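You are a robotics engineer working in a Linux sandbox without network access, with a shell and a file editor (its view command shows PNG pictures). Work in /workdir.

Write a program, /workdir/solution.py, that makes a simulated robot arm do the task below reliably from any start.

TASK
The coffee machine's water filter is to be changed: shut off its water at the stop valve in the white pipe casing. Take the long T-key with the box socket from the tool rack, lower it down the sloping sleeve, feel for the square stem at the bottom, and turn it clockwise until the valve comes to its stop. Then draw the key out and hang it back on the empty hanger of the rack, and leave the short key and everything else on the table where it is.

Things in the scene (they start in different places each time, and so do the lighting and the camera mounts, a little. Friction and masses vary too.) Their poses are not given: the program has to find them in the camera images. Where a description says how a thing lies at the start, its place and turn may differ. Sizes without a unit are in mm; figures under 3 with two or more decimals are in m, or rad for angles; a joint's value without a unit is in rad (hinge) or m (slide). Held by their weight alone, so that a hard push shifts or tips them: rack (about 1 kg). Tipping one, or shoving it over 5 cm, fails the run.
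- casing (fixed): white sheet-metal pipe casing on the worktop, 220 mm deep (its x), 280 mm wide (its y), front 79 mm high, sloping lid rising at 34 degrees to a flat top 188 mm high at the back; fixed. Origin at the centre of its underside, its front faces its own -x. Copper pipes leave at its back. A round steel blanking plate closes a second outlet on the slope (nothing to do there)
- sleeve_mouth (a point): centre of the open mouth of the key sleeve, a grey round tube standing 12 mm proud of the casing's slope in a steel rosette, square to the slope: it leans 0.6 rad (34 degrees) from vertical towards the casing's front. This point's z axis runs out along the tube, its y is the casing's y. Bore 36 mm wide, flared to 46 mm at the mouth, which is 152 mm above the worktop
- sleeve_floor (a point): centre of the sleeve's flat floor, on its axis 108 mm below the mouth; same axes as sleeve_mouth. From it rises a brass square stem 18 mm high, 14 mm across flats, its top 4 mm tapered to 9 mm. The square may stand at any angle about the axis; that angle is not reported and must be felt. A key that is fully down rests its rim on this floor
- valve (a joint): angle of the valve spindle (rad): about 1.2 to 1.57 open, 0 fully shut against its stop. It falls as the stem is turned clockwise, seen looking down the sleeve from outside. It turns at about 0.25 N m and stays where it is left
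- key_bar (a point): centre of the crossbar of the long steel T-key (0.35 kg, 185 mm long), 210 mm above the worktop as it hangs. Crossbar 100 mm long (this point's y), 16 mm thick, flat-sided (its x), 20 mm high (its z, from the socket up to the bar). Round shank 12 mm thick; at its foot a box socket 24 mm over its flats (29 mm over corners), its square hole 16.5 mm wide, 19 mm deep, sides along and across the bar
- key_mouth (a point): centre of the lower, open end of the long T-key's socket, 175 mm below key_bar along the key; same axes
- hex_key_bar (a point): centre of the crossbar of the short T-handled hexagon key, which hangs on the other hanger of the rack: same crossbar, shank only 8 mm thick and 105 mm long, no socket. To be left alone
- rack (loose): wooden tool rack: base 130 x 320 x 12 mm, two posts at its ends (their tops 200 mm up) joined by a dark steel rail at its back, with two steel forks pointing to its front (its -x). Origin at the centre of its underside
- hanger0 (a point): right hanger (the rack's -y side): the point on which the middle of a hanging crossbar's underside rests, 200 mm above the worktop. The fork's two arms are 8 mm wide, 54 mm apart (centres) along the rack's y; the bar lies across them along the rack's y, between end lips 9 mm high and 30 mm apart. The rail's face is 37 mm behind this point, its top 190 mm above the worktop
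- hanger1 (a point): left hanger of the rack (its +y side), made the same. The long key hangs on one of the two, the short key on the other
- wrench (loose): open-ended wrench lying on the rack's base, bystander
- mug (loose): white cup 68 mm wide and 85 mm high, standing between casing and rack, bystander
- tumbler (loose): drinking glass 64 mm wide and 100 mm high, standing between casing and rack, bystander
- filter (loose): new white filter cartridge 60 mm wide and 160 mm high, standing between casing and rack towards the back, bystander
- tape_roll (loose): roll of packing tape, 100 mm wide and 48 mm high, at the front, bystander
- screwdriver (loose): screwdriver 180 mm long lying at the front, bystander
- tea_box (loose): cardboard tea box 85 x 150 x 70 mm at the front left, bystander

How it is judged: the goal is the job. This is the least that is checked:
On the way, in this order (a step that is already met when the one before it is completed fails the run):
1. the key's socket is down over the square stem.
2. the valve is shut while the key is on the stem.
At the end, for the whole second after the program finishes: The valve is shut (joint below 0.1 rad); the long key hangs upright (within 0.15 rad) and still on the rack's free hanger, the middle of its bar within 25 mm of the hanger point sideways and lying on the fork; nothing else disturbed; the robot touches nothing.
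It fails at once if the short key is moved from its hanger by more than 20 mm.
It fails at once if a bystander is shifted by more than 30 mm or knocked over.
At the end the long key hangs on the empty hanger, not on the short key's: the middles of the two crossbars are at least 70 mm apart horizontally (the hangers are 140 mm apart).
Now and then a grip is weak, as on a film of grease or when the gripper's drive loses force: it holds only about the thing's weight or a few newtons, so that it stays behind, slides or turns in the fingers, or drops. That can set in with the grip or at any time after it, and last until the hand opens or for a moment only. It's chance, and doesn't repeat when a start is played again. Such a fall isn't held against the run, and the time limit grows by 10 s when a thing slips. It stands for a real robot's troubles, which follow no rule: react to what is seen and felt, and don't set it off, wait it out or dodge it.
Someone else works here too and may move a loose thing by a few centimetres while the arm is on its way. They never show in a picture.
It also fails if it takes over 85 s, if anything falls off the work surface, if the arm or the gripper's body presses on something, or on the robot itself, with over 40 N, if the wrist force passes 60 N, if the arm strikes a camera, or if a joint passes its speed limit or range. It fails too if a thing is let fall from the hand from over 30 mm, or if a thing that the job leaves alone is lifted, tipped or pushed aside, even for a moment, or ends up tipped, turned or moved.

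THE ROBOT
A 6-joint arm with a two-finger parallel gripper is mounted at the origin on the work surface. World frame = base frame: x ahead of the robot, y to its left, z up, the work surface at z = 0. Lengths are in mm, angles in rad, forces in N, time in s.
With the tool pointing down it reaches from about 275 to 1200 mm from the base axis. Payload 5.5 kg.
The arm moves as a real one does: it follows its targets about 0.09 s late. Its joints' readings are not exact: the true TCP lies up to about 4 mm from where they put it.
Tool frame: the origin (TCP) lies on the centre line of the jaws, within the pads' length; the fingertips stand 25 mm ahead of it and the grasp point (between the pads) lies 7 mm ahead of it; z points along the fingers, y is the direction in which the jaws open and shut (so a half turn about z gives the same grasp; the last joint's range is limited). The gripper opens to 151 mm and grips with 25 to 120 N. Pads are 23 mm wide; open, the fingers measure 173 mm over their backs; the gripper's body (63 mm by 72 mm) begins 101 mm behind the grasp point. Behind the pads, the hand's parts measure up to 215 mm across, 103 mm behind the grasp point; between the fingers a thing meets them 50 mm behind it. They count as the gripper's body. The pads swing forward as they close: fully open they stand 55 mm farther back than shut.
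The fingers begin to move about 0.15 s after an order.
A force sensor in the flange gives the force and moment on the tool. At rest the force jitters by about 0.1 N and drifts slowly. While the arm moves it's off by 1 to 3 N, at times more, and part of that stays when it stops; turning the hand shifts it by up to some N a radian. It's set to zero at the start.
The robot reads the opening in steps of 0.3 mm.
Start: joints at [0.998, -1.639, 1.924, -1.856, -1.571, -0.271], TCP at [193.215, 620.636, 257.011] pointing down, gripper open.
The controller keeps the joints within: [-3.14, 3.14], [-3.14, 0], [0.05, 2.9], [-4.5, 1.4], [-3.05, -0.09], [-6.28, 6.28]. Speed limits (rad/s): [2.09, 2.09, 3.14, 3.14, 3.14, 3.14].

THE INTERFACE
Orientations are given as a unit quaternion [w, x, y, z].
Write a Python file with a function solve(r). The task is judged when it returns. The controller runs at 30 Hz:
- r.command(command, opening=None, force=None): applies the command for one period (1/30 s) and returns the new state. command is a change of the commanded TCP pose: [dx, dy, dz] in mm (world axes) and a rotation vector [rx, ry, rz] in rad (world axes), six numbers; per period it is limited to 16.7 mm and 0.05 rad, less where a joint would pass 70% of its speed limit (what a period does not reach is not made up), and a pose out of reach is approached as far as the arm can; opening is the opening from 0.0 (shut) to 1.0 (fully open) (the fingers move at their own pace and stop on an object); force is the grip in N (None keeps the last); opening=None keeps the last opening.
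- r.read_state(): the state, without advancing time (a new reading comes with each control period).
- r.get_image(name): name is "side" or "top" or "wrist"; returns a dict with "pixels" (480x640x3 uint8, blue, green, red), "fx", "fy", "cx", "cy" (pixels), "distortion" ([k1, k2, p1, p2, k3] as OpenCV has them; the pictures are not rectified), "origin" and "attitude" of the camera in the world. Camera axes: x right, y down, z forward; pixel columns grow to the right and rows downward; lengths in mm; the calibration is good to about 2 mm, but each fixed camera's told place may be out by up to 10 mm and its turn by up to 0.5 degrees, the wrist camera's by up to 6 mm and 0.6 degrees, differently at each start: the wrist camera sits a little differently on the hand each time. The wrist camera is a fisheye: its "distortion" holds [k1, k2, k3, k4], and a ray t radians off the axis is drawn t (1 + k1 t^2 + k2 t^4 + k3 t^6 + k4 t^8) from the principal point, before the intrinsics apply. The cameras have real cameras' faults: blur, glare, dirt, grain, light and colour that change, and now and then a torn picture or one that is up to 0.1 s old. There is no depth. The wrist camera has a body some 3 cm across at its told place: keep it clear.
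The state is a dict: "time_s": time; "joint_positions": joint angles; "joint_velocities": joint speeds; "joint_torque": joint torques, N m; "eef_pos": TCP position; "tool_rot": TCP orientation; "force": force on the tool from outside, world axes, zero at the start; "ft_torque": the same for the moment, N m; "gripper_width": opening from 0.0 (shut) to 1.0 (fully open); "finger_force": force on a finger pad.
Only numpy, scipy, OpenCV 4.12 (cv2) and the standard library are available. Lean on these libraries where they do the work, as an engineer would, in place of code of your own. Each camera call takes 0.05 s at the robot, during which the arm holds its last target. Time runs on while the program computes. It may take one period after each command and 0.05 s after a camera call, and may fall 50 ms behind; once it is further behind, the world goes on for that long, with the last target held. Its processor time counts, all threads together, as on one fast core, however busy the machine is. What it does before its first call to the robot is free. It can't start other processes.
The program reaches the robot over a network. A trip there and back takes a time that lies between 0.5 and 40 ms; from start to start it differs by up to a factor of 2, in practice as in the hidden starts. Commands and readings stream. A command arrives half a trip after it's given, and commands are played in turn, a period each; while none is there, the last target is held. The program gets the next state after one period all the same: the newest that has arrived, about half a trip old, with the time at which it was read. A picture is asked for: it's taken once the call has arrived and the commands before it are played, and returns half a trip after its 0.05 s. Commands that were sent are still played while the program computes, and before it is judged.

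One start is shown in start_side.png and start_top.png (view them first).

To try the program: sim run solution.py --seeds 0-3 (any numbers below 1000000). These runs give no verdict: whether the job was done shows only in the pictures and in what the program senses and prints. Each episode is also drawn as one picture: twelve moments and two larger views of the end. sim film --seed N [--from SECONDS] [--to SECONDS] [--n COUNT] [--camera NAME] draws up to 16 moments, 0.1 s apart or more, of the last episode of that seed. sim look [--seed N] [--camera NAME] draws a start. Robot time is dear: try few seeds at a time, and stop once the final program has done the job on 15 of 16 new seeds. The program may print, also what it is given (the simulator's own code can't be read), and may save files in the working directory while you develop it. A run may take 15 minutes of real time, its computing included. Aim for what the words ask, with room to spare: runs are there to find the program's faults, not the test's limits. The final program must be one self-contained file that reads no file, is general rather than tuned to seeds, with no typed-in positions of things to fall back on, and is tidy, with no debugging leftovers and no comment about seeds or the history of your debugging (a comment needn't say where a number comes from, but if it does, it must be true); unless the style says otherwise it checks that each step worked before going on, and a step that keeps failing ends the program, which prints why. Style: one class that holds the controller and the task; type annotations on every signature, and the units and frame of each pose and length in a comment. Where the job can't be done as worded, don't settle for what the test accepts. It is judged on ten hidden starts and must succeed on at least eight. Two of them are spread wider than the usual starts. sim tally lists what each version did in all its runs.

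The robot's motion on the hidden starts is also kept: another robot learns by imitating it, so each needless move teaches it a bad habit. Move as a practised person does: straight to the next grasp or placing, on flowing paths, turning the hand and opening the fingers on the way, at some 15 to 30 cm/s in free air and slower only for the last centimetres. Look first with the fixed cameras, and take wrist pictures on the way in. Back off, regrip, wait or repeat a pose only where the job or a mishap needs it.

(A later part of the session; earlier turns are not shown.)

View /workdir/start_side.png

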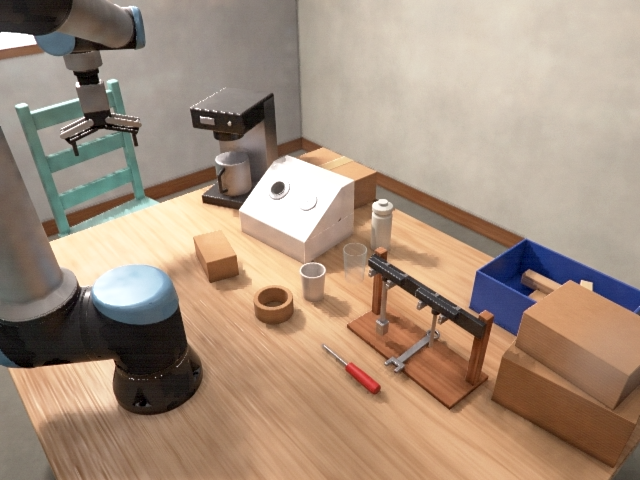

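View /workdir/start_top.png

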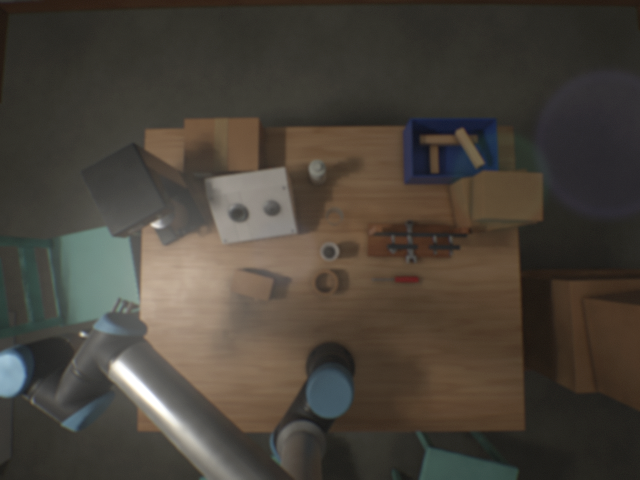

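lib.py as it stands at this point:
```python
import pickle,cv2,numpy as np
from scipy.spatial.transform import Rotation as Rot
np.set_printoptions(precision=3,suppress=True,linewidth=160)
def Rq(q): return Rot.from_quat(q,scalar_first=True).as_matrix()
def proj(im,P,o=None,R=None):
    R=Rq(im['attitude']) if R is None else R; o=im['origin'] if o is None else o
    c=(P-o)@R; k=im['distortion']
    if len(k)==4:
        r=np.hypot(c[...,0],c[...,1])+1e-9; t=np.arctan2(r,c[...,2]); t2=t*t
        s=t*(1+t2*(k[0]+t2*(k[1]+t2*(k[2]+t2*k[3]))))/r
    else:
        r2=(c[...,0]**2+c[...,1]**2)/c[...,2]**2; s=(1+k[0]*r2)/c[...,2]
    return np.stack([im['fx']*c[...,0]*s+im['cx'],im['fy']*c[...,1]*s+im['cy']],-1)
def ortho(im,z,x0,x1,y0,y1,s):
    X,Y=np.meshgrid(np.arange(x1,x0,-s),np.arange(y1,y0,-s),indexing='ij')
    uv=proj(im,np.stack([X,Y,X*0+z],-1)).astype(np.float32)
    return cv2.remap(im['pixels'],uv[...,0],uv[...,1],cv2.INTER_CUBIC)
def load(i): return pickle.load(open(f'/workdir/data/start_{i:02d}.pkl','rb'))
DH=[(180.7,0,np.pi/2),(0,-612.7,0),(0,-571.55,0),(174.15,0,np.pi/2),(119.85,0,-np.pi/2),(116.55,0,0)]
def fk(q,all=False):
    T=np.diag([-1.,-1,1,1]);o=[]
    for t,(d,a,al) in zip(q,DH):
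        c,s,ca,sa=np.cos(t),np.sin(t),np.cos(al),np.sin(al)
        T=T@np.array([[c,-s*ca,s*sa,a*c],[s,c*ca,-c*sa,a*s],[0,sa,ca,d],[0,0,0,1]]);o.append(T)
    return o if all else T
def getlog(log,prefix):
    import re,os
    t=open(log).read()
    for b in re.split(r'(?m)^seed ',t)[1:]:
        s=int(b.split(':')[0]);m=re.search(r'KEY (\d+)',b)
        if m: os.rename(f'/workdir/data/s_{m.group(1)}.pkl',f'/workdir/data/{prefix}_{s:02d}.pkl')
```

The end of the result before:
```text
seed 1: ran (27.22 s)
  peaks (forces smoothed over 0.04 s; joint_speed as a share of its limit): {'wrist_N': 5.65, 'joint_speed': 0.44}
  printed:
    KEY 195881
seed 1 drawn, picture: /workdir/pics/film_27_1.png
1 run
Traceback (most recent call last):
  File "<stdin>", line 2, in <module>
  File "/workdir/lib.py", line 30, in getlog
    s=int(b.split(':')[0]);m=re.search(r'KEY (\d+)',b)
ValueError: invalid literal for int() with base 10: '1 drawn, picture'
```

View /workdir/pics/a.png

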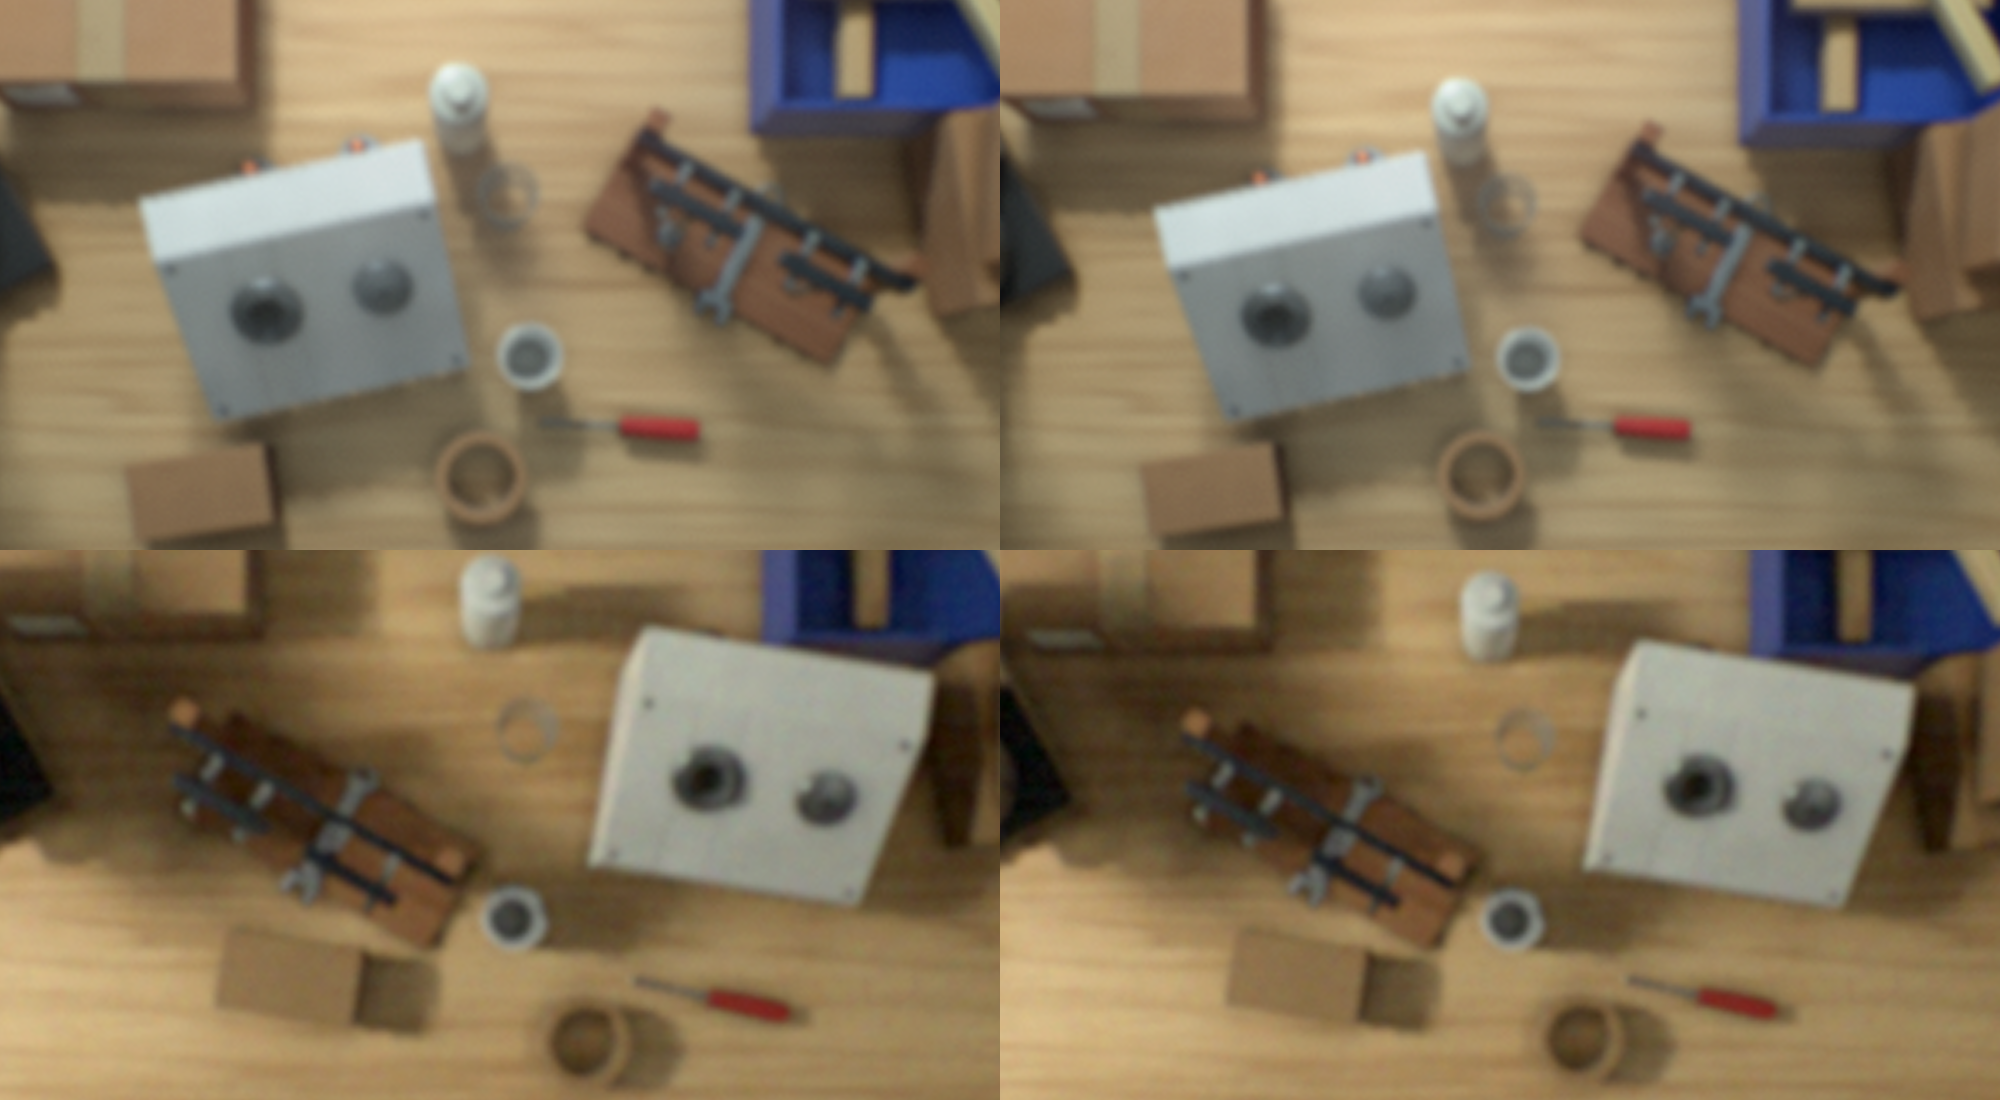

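```bash
cd /workdir; sed -i "s/s=int(b.split(':')\[0\])/s=int(re.match(r'\\\\d+',b).group())/" lib.py; python3 - <<'E'
from lib import *
d=pickle.load(open('data/ex1_01.pkl','rb'))
for s in d['log'][::100]:
    T=fk(s['joint_positions']);print((s['eef_pos']-T[:3,3])@T[:3,:3],Rot.from_matrix(T[:3,:3].T@Rq(s['tool_rot'])).as_rotvec(),s['joint_positions'])
for p in d['pics']:
    if p['name']!='wrist':continue
    o=[]
    for s in (p['before'],p['after']): o.append((p['im']['origin']-s['eef_pos'])@Rq(s['tool_rot']))
    a=p['after'];print(p['tag'],round(p['before']['time_s'],3),round(a['time_s'],3),*o,a['force'],a['ft_torque'],round(a['gripper_width']*151,1))
ims=[p['im']['pixels'] for p in d['pics'] if p['tag'] in('rack','casing')]
cv2.imwrite('pics/a.png',np.vstack([np.hstack(ims[j*3:j*3+3]) for j in range(4)]))
E
```

View /workdir/pics/a.png

View /workdir/pics/film_27_1.png

```text
[  0.038   0.424 257.458] [ 0.     0.    -1.571] [ 0.998 -1.639  1.924 -1.856 -1.571 -0.271]
[ -0.505   0.158 257.625] [-0.    -0.    -1.571] [-0.134 -1.939  1.951 -1.583 -1.571 -1.554]
[ -0.438   0.11  257.481] [-0.     0.    -1.571] [-0.603 -1.712  1.956 -1.816 -1.571 -1.664]
[ -0.188   0.187 257.317] [-0.     0.    -1.571] [-0.763 -2.039  2.283 -2.182 -1.563 -1.359]
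[ -0.456   0.055 257.49 ] [ 0.    -0.    -1.571] [-0.839 -1.732  1.963 -1.801 -1.571 -1.783]
[ -0.339  -0.052 257.491] [-0.    -0.    -1.571] [-0.091 -2.631  2.402 -1.921 -1.406 -1.817]
[ -0.034   0.062 257.214] [-0.    -0.    -1.571] [ 0.037 -2.271  2.609 -2.503 -1.477 -1.443]
[  0.056  -0.043 257.214] [ 0.    -0.    -1.571] [ 0.037 -2.271  2.609 -2.503 -1.477  1.291]
start 0.142 0.208 [  91.222   10.869 -198.287] [  91.221   10.866 -198.285] [-0.088  0.02  -0.056] [-0.002  0.014  0.002] 151.1
move 0.708 0.783 [  96.889    4.741 -195.929] [ 107.976   -6.835 -191.398] [ 3.323 -3.419  0.487] [-0.8   -0.565  0.009] 89.7
move 1.283 1.358 [ 103.432    0.104 -193.734] [ 121.702  -15.116 -187.066] [ 5.539 -5.076  2.265] [-1.136 -0.815  0.007] 45.4
move 1.858 1.942 [  85.524   14.84  -200.208] [ 103.031    2.829 -194.286] [ 5.933 -2.474  1.471] [-0.891 -0.651 -0.014] 45.4
move 2.442 2.525 [  89.955   11.633 -198.69 ] [  92.931    9.83  -197.736] [1.596 1.751 0.172] [-0.101 -0.096 -0.024] 45.4
casing 2.925 3.0 [  91.221   10.867 -198.29 ] [  91.219   10.871 -198.284] [ 0.919  2.49  -0.164] [ 0.033  0.014 -0.003] 45.4
move 3.4 3.475 [  93.084   10.044 -198.414] [ 102.124    5.9   -199.071] [ 2.955 -0.528  0.129] [-0.486 -0.166 -0.032] 45.4
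move 3.875 3.95 [  85.843   13.76  -197.897] [ 101.557    5.042 -199.066] [ 1.714 -3.906 -1.522] [-0.895 -0.318 -0.024] 45.4
move 4.35 4.433 [ 103.283    2.538 -199.216] [ 121.852  -11.419 -200.761] [ 2.547 -5.455 -0.231] [-1.053 -0.346 -0.011] 45.4
move 4.833 4.917 [  94.762    7.757 -198.586] [ 110.719   -7.035 -200.026] [ 1.126 -5.24  -0.84 ] [-0.991 -0.296  0.005] 45.4
move 5.317 5.392 [  87.846   14.455 -197.97 ] [  97.206    4.321 -198.86 ] [-0.059 -4.108 -0.454] [-0.654 -0.214  0.015] 45.4
move 5.792 5.867 [  90.488   11.731 -198.203] [  92.119    9.803 -198.384] [-0.988 -0.741 -0.006] [-0.069 -0.02   0.017] 45.4
rack 6.267 6.342 [  91.223   10.866 -198.287] [  91.223   10.866 -198.282] [-1.821  0.345  0.068] [0.051 0.016 0.029] 45.4
rack 7.442 7.525 [  91.225   10.868 -198.283] [  91.222   10.868 -198.284] [-1.646 -0.5    0.427] [0.038 0.017 0.021] 45.4
rack 8.625 8.708 [  91.223   10.867 -198.285] [  91.223   10.867 -198.28 ] [-1.367 -0.753  0.59 ] [0.036 0.021 0.014] 45.4
rack 10.508 10.583 [  91.22    10.868 -198.286] [  91.219   10.869 -198.293] [-3.054  1.083  2.044] [0.812 1.321 0.051] 45.4
rack 12.983 13.058 [  91.22    10.867 -198.289] [  91.222   10.868 -198.286] [-10.891   3.038   0.336] [ 0.052  0.054 -0.082] 45.4
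rack 15.458 15.533 [  91.22    10.867 -198.282] [  91.223   10.866 -198.286] [-0.808 -0.505  0.122] [ 0.042 -0.001  0.017] 16.0
move 15.933 16.017 [  93.298    7.481 -199.01 ] [  86.189   18.765 -196.529] [-2.757  2.712  1.297] [0.673 0.369 0.021] 16.0
move 16.417 16.5 [  95.626    4.927 -199.827] [  81.174   23.631 -194.738] [-4.072  5.583  1.405] [1.12  0.863 0.135] 16.0
move 16.9 16.975 [  97.34     4.634 -200.415] [  79.229   22.344 -194.129] [-4.985  7.177  2.369] [1.289 1.37  0.337] 16.0
move 17.375 17.45 [  97.898    5.985 -200.471] [  78.479   19.565 -194.055] [-4.584  8.036  2.786] [1.061 1.752 0.515] 16.0
move 17.85 17.933 [  87.389   12.842 -197.141] [  69.912   21.163 -191.932] [-3.912  7.307  2.651] [0.566 1.874 0.474] 16.0
move 18.333 18.417 [  94.159    9.731 -199.077] [  85.598   12.963 -196.759] [-2.832  3.792  2.362] [0.038 1.875 0.272] 16.0
casing 19.017 19.092 [  91.217   10.868 -198.285] [  91.228   10.867 -198.289] [-1.184  1.299  2.125] [-0.309  1.764  0.019] 16.0
casing 20.192 20.267 [  91.22    10.867 -198.286] [  91.223   10.866 -198.285] [-1.878  2.127  2.369] [-0.296  1.775  0.04 ] 16.0
casing 21.667 21.742 [  91.221   10.865 -198.286] [  91.225   10.867 -198.284] [-2.236  2.26   2.933] [-0.296  1.763  0.05 ] 16.0
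casing 23.742 23.825 [  91.219   10.865 -198.281] [  91.222   10.867 -198.286] [-8.5   -1.157 -2.665] [-0.338  1.774 -0.024] 16.0
casing 25.825 25.908 [  91.221   10.869 -198.286] [  91.222   10.865 -198.288] [-12.717   7.423  -4.43 ] [-0.234  1.851 -0.164] 16.0
```

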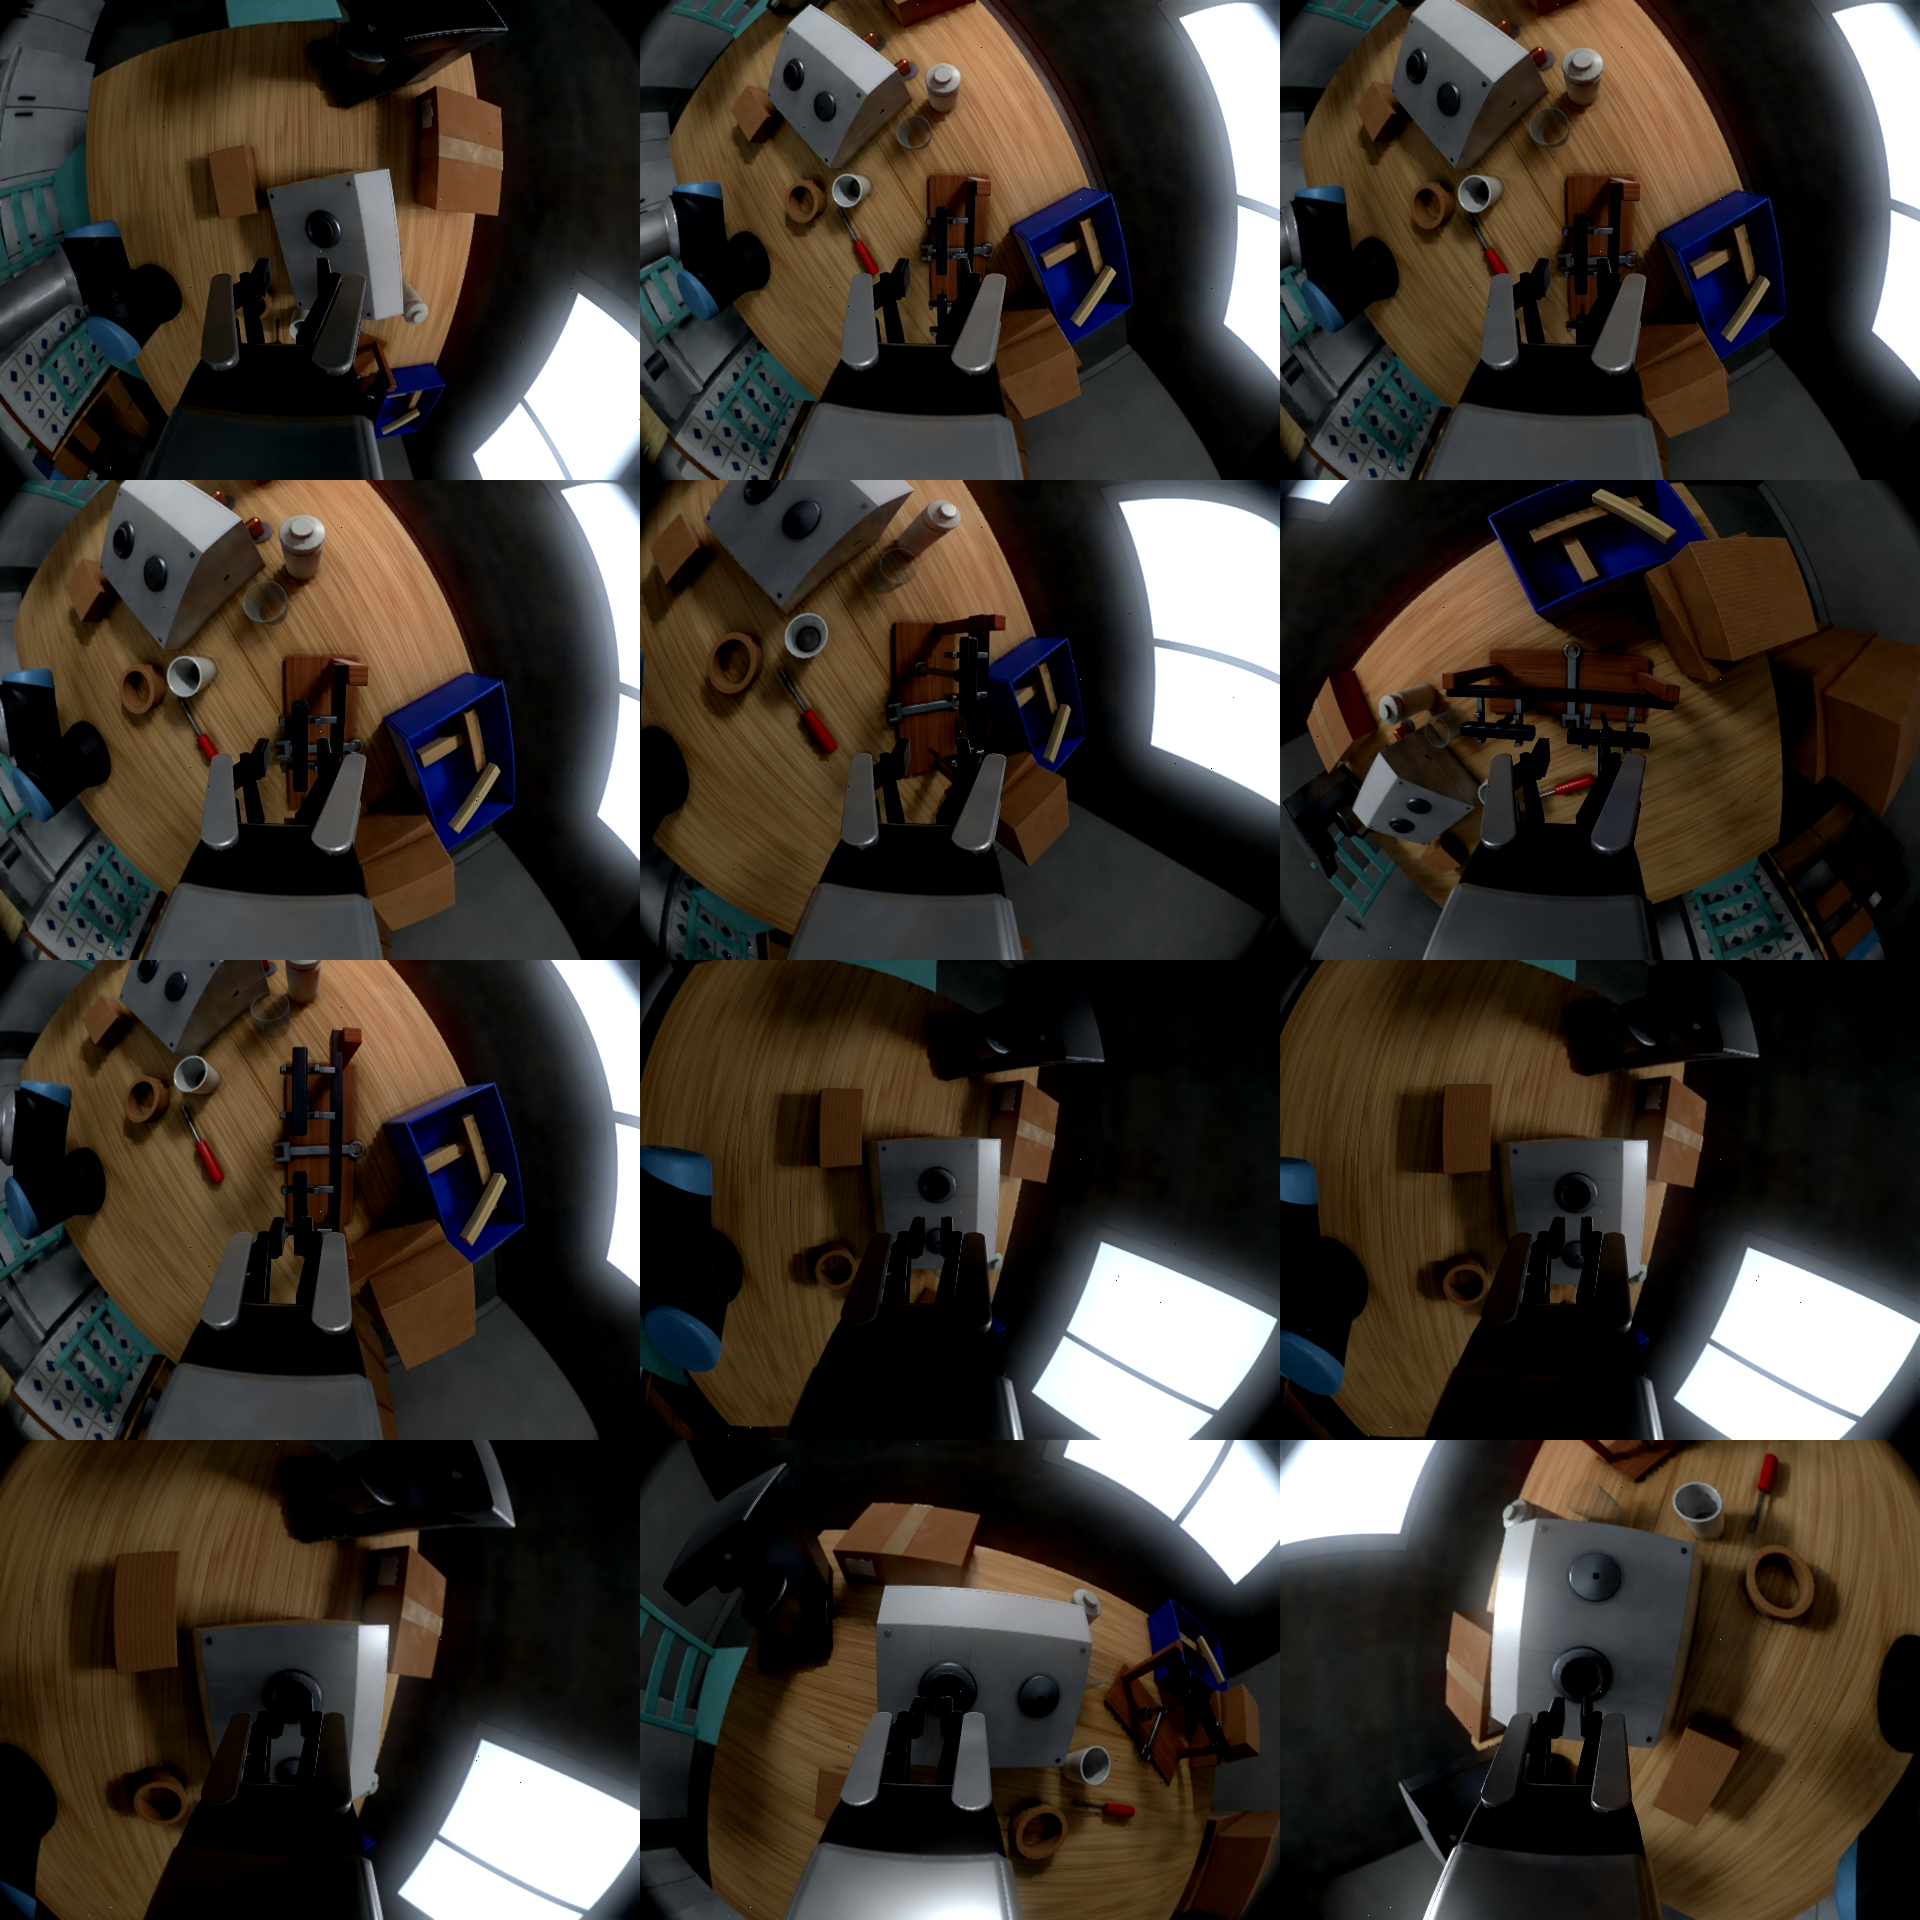

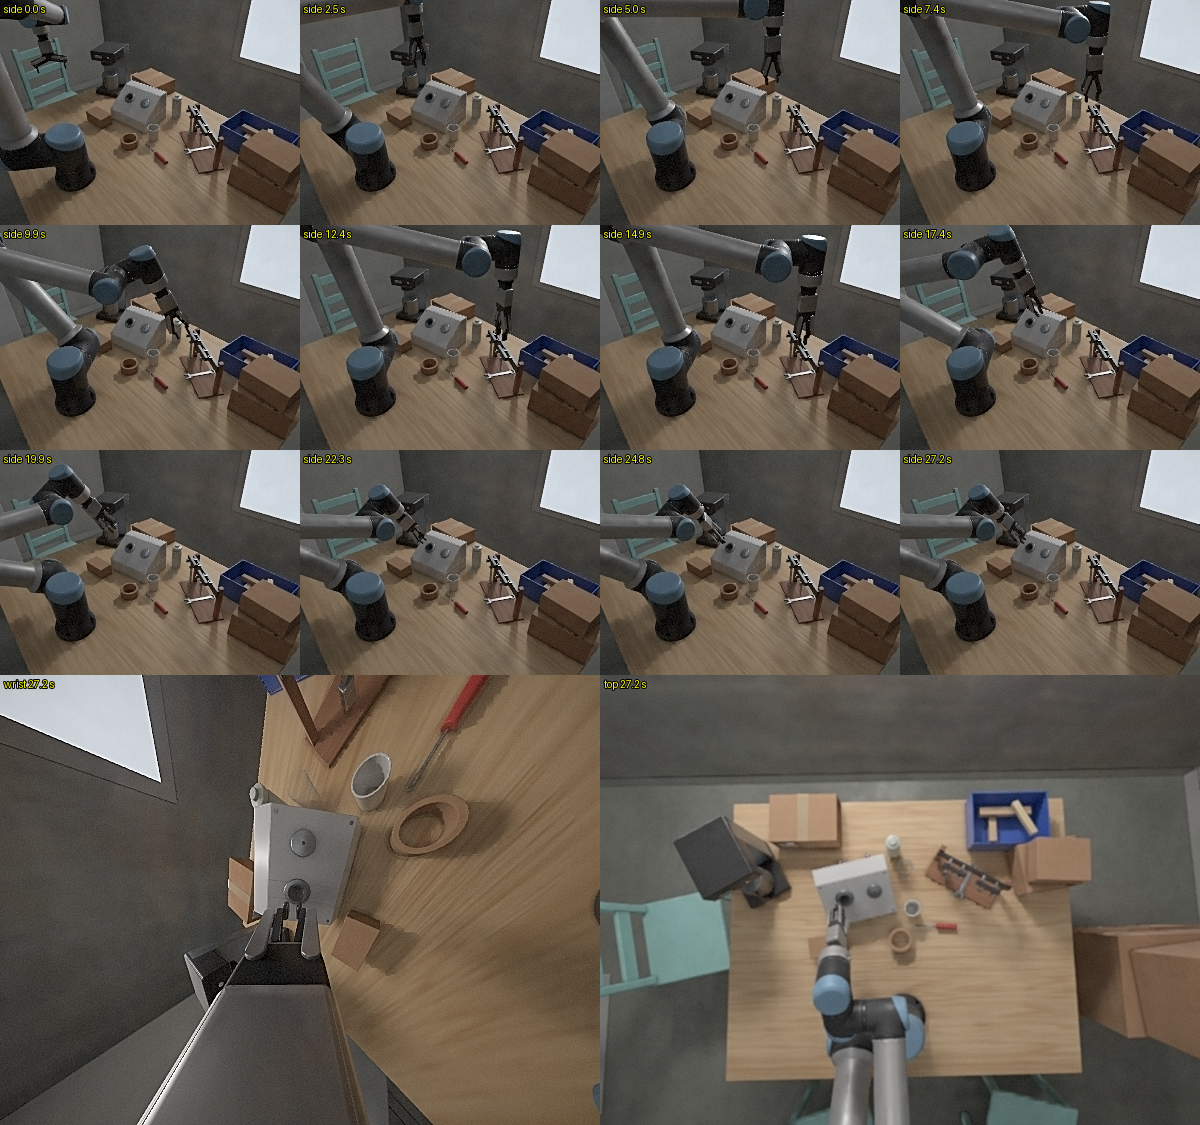

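```bash
cd /workdir; python3 - <<'E'
from lib import *
d=pickle.load(open('data/ex1_01.pkl','rb'))
ims=[p['im']['pixels'] for p in d['pics'] if p['tag'] in('rack','casing')]
def z(i,x,y,w,h,s): return cv2.resize((255*(ims[i][y:y+h,x:x+w]/255.)**.5).astype(np.uint8),None,fx=s,fy=s,interpolation=cv2.INTER_CUBIC)
a=np.hstack([z(3,220,160,160,200,4),z(4,230,120,160,200,4),z(6,240,60,160,200,4)])
b=np.hstack([z(5,155,145,256,160,5),z(11,250,170,128,160,5)])
cv2.imwrite('pics/a.png',np.vstack([a,b]))
L=d['log']
for s in L[::8]:
    R=Rq(s['tool_rot'])
    print('%.2f'%s['time_s'],s['cp']-s['eef_pos'],s['force'],s['force']@R,s['ft_torque']@R)
E
```

View /workdir/pics/a.png

```text
0.24 [ 0.211 -0.316  0.102] [0.017 0.106 0.062] [ 0.106 -0.015 -0.062] [-0.006  0.008 -0.004]
0.51 [  8.604 -12.801   4.217] [-0.889  2.037  0.351] [ 1.693 -1.44  -0.351] [ 0.148  0.115 -0.022]
0.85 [ 10.413 -16.08    4.762] [-1.875  3.718 -0.102] [ 3.122 -2.755  0.103] [ 0.459  0.448 -0.   ]
1.12 [ 19.176 -29.027   9.247] [-0.222  1.249 -0.628] [ 1.175 -0.478  0.628] [0.071 0.043 0.009]
1.46 [ 16.962 -25.751   8.049] [-2.322  6.623 -2.362] [ 6.202 -3.282  2.364] [ 0.662  0.691 -0.01 ]
1.73 [ 18.27  -27.81    8.774] [ 0.515  1.289 -0.048] [1.331 0.393 0.048] [-0.044 -0.024 -0.01 ]
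2.08 [ 12.675 -18.927   6.124] [ 0.523  3.524 -1.038] [3.543 0.376 1.039] [0.224 0.282 0.004]
2.34 [ 5.877 -8.997  2.819] [2.031 1.828 0.217] [ 1.848  2.014 -0.217] [-0.118 -0.146  0.002]
2.69 [-0.039  0.04  -0.005] [ 1.18   2.466 -0.335] [2.466 1.18  0.335] [0.021 0.013 0.006]
3.03 [ 0.076 -0.244 -0.019] [ 1.281  2.675 -0.293] [2.675 1.281 0.293] [ 0.02   0.024 -0.005]
3.30 [  3.155 -10.087  -0.739] [ 0.78   2.792 -0.041] [2.8   0.753 0.042] [0.05  0.176 0.015]
3.64 [  5.715 -18.371  -1.37 ] [ 1.469  2.892 -0.764] [2.962 1.323 0.765] [0.089 0.222 0.013]
3.98 [  3.45  -11.25   -0.697] [ 1.712 -2.13  -0.571] [-1.894  1.97   0.571] [-0.313 -0.624  0.024]
4.25 [  8.523 -27.706  -1.998] [ 0.297  0.694 -0.161] [0.738 0.161 0.161] [ 0.039  0.058 -0.015]
4.60 [  8.43  -27.31   -2.089] [0.425 1.616 1.144] [ 1.67  -0.029 -1.144] [ 0.143  0.226 -0.009]
4.95 [  3.234 -10.359  -0.515] [ 0.71  -3.987 -0.708] [-3.45   2.121  0.708] [-0.404 -0.501  0.002]
5.22 [  6.231 -20.182  -1.471] [-0.472  0.595 -0.164] [ 0.345 -0.677  0.164] [-0.022 -0.009 -0.026]
5.56 [  3.63  -11.702  -0.849] [-0.35   0.139  0.559] [-0.04  -0.375 -0.559] [ 0.051  0.055 -0.029]
5.90 [ 0.07  -0.13   0.078] [-1.466 -0.128 -0.038] [-0.828 -1.217  0.039] [-0.006 -0.026 -0.011]
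6.17 [-0.     0.007  0.001] [-1.725  0.061  0.025] [-0.789 -1.535 -0.025] [ 0.023  0.026 -0.028]
6.51 [-0.124  0.084 -7.021] [-0.773 -0.423  1.329] [-0.746 -0.468 -1.329] [ 0.027  0.038 -0.006]
6.78 [ -0.089   0.059 -13.465] [-1.337 -0.035  0.455] [-0.683 -1.149 -0.455] [ 0.012  0.057 -0.011]
7.04 [ 0.117 -0.075 -3.92 ] [-0.755 -0.363 -0.915] [-0.685 -0.481  0.916] [0.014 0.035 0.004]
7.31 [ 0.017 -0.011  0.046] [-1.523 -0.454  0.763] [-1.14  -1.107 -0.763] [ 0.022  0.042 -0.013]
7.66 [-0.056  0.035 -3.413] [-1.739 -0.862  1.313] [-1.601 -1.097 -1.313] [ 0.012  0.024 -0.021]
7.92 [-0.081  0.052 -9.041] [-1.48  -0.962  0.962] [-1.562 -0.822 -0.962] [0.028 0.032 0.   ]
8.19 [ 0.082 -0.05  -3.964] [-0.985  0.163 -0.216] [-0.339 -0.939  0.216] [ 0.025  0.039 -0.012]
8.46 [ 0.025 -0.016  0.054] [-1.376 -0.681  0.607] [-1.266 -0.868 -0.606] [0.016 0.03  0.   ]
8.81 [-1.391 -0.265  0.421] [-0.685 -0.586  0.678] [-0.846 -0.311 -0.679] [-0.07   0.072  0.007]
9.07 [-7.803 -1.44   2.361] [-0.284 -0.851 -0.1  ] [-0.881  0.163  0.108] [ 0.071  0.083 -0.005]
9.34 [-10.991  -2.106   3.203] [-1.532 -0.339  1.043] [-1.044 -0.991 -1.216] [ 0.476  0.07  -0.006]
9.61 [-10.849  -2.151   3.135] [-2.852  0.803  1.878] [-0.691 -2.197 -2.645] [ 0.979  0.05  -0.017]
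9.88 [-7.419 -1.548  2.201] [-3.813  1.15   1.958] [-0.857 -2.735 -3.389] [ 1.419  0.034 -0.03 ]
10.14 [-0.916 -0.242  0.309] [-3.949  1.014  2.407] [-1.044 -2.325 -3.99 ] [ 1.668  0.024 -0.025]
10.41 [ 0.019  0.011 -0.014] [-3.154  1.252  2.078] [-0.447 -1.956 -3.436] [1.551 0.084 0.001]
10.75 [ 0.975 -1.295  0.2  ] [-3.604  1.326  1.809] [-0.622 -2.463 -3.401] [ 1.63   0.063 -0.001]
11.02 [ 2.978 -3.848  0.521] [-4.847  1.563  1.909] [-1.481 -3.452 -3.934] [ 1.531 -0.002 -0.022]
11.28 [ 4.211 -5.567  0.702] [-5.547  1.15   1.639] [-3.183 -3.512 -3.509] [ 1.338 -0.161 -0.01 ]
11.55 [ 4.722 -6.351  0.759] [-6.907  0.855  1.76 ] [-5.586 -3.005 -3.362] [ 1.047 -0.267 -0.021]
11.82 [ 4.569 -6.171  0.724] [-7.851  1.277  0.88 ] [-7.413 -2.199 -2.065] [ 0.679 -0.302  0.036]
12.08 [ 3.76  -5.09   0.606] [-8.803  1.651 -0.538] [-8.949 -0.644 -0.126] [ 0.327 -0.221  0.034]
12.35 [ 2.322 -3.097  0.401] [-9.556  1.629 -0.315] [-9.58   1.505  0.103] [ 0.102 -0.102  0.069]
12.62 [ 0.268 -0.271  0.06 ] [-10.063   2.672   0.505] [-10.257   1.783  -0.522] [-0.01   0.003  0.071]
12.88 [-0.002  0.019  0.007] [-10.69    3.112   0.325] [-10.999   1.729  -0.325] [ 0.021 -0.077  0.079]
13.22 [-0.477 -0.394 -0.164] [-10.461   3.098   0.311] [-10.796   1.579  -0.311] [ 0.033 -0.079  0.088]
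13.49 [-1.446 -1.202 -0.484] [-10.067   2.142   0.328] [-10.218   1.235  -0.328] [ 0.045 -0.048  0.06 ]
13.76 [-2.073 -1.725 -0.692] [-7.963  1.136 -0.004] [-8.042 -0.177  0.004] [ 0.047 -0.057  0.034]
14.03 [-2.36  -1.963 -0.791] [-7.144 -0.357 -0.322] [-7.112 -0.755  0.321] [ 0.045 -0.039  0.019]
14.29 [-2.307 -1.917 -0.77 ] [-5.249 -0.325  0.618] [-4.862 -2.007 -0.618] [ 0.058 -0.022 -0.007]
14.56 [-1.914 -1.594 -0.64 ] [-3.02  -0.051 -0.12 ] [-2.283 -1.977  0.12 ] [ 0.055  0.01  -0.003]
14.82 [-1.187 -0.987 -0.395] [-1.225 -0.46   0.45 ] [-1.09  -0.723 -0.45 ] [ 0.033  0.034 -0.017]
15.09 [-0.145 -0.123 -0.045] [-0.836 -0.822  0.453] [-1.128 -0.32  -0.453] [ 0.038  0.018 -0.01 ]
15.36 [-0.001  0.003 -0.003] [-0.833 -0.483  0.198] [-0.828 -0.491 -0.198] [ 0.037  0.031 -0.001]
15.70 [-1.635  4.95   0.867] [-0.77  -1.776 -0.194] [-1.926  0.191  0.194] [-0.107 -0.057  0.008]
16.05 [-2.322  6.979  1.002] [-2.327  1.683  0.413] [ 0.458 -2.82  -0.507] [ 0.505  0.277 -0.016]
16.32 [-7.669 23.58   3.93 ] [ 0.14  -0.454  0.747] [-0.34   0.37  -0.729] [ 0.2   -0.092  0.001]
16.67 [-9.175 28.25   4.731] [-0.315 -2.386  0.613] [-2.333  0.573 -0.631] [ 0.303 -0.268 -0.013]
17.01 [-4.654 14.125  1.961] [-3.348  5.396  2.107] [ 4.725 -3.732 -2.916] [ 1.422  0.708 -0.002]
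17.27 [-10.287  31.364   5.1  ] [-0.992  0.118  1.143] [ 0.067 -0.571 -1.405] [ 1.068 -0.089  0.01 ]
17.62 [-9.176 27.959  4.713] [-1.046  0.677  0.974] [ 0.714 -0.568 -1.292] [ 1.248 -0.253  0.004]
17.97 [-3.06   9.379  1.325] [-2.753  4.926  2.064] [ 5.242 -0.967 -2.774] [1.767 0.578 0.007]
18.23 [-5.013 15.296  2.485] [-1.61   2.456  2.629] [ 2.712  0.363 -2.837] [1.723 0.143 0.011]
18.58 [-1.331  4.145  0.712] [-1.572  2.218  1.843] [ 2.487  0.116 -2.142] [1.798 0.121 0.009]
18.85 [ 0.042 -0.07   0.009] [-0.982  1.688  2.219] [ 1.852  0.742 -2.181] [1.803 0.067 0.019]
19.19 [ 1.729  0.392 -2.642] [-1.573  1.321  2.614] [ 1.612  0.425 -2.877] [1.817 0.053 0.005]
19.46 [  7.19    1.552 -11.069] [-1.582  1.617  3.31 ] [ 1.904  0.862 -3.422] [1.784 0.078 0.027]
19.73 [ 4.388  0.902 -6.438] [-1.629  2.419  1.73 ] [ 2.699  0.064 -2.051] [1.79  0.079 0.001]
19.99 [ 0.047 -0.017  0.159] [-1.774  1.915  2.574] [ 2.235  0.339 -2.886] [1.821 0.077 0.01 ]
20.33 [ 0.837  0.174 -1.25 ] [-2.038  2.047  2.463] [ 2.417  0.085 -2.926] [1.805 0.067 0.002]
20.60 [  8.095   1.732 -12.739] [-3.013  1.547  3.243] [ 2.124 -0.342 -4.167] [1.809 0.075 0.016]
20.87 [ 10.249   2.156 -15.663] [-2.156  1.444  2.204] [ 1.851 -0.255 -2.846] [1.796 0.075 0.002]
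21.13 [ 6.521  1.353 -9.616] [-1.617  2.728  1.52 ] [ 2.999  0.007 -1.836] [1.78  0.068 0.01 ]
21.40 [0.222 0.035 0.23 ] [-1.836  2.262  2.641] [ 2.588  0.383 -2.936] [ 1.791  0.076 -0.001]
21.67 [-0.001 -0.011  0.007] [-2.125  2.204  3.12 ] [ 2.589  0.413 -3.498] [1.789 0.089 0.022]
22.01 [-0.001 -0.001 -0.002] [-1.781  2.025  2.128] [ 2.346 -0.006 -2.509] [ 1.792 -0.017 -0.012]
22.27 [0.001 0.001 0.   ] [-1.79   0.383  2.443] [ 0.711 -0.197 -2.962] [ 1.736 -0.385 -0.   ]
22.54 [-0.003  0.001 -0.004] [-3.778 -0.599  0.772] [-1.393 -2.34  -2.795] [ 1.496 -0.959 -0.021]
22.81 [ 0.001 -0.     0.004] [-5.813 -1.463 -0.574] [-4.495 -2.756 -2.908] [ 1.043 -1.458  0.001]
23.07 [-0.     0.    -0.003] [-7.916 -0.95  -1.914] [-7.158 -2.749 -2.907] [ 0.524 -1.725  0.007]
23.34 [ 0.    -0.001 -0.001] [-9.536 -1.43  -2.588] [-9.318 -1.401 -3.301] [ 0.189 -1.792  0.032]
23.61 [-0.002 -0.005 -0.004] [-8.823 -1.012 -2.791] [-8.797 -1.423 -2.691] [ 0.149 -1.794  0.034]
23.96 [-0.001  0.    -0.001] [-8.596 -0.915 -2.937] [-8.682 -1.431 -2.433] [ 0.158 -1.821  0.024]
24.23 [-0.002 -0.001 -0.002] [-10.014  -0.624  -3.054] [-9.994 -0.769 -3.088] [-0.116 -1.802  0.052]
24.49 [0.    0.002 0.001] [-10.177   0.856  -4.178] [-10.799   0.901  -2.081] [-0.634 -1.71   0.074]
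24.76 [-0.    -0.001 -0.001] [-11.551   3.229  -5.167] [-12.442   3.561  -1.753] [-1.21  -1.385  0.129]
25.02 [0.001 0.002 0.001] [-12.537   4.601  -4.516] [-11.879   7.104  -2.679] [-1.637 -0.876  0.199]
25.29 [-0.002  0.002 -0.002] [-12.487   6.747  -3.962] [-11.49    8.77   -2.862] [-1.808 -0.448  0.197]
25.56 [0.001 0.001 0.   ] [-12.75    7.329  -4.504] [-11.315  10.115  -2.494] [-1.838 -0.288  0.24 ]
25.82 [-0.002  0.    -0.002] [-12.723   7.295  -4.318] [-11.248  10.015  -2.637] [-1.865 -0.294  0.225]
```

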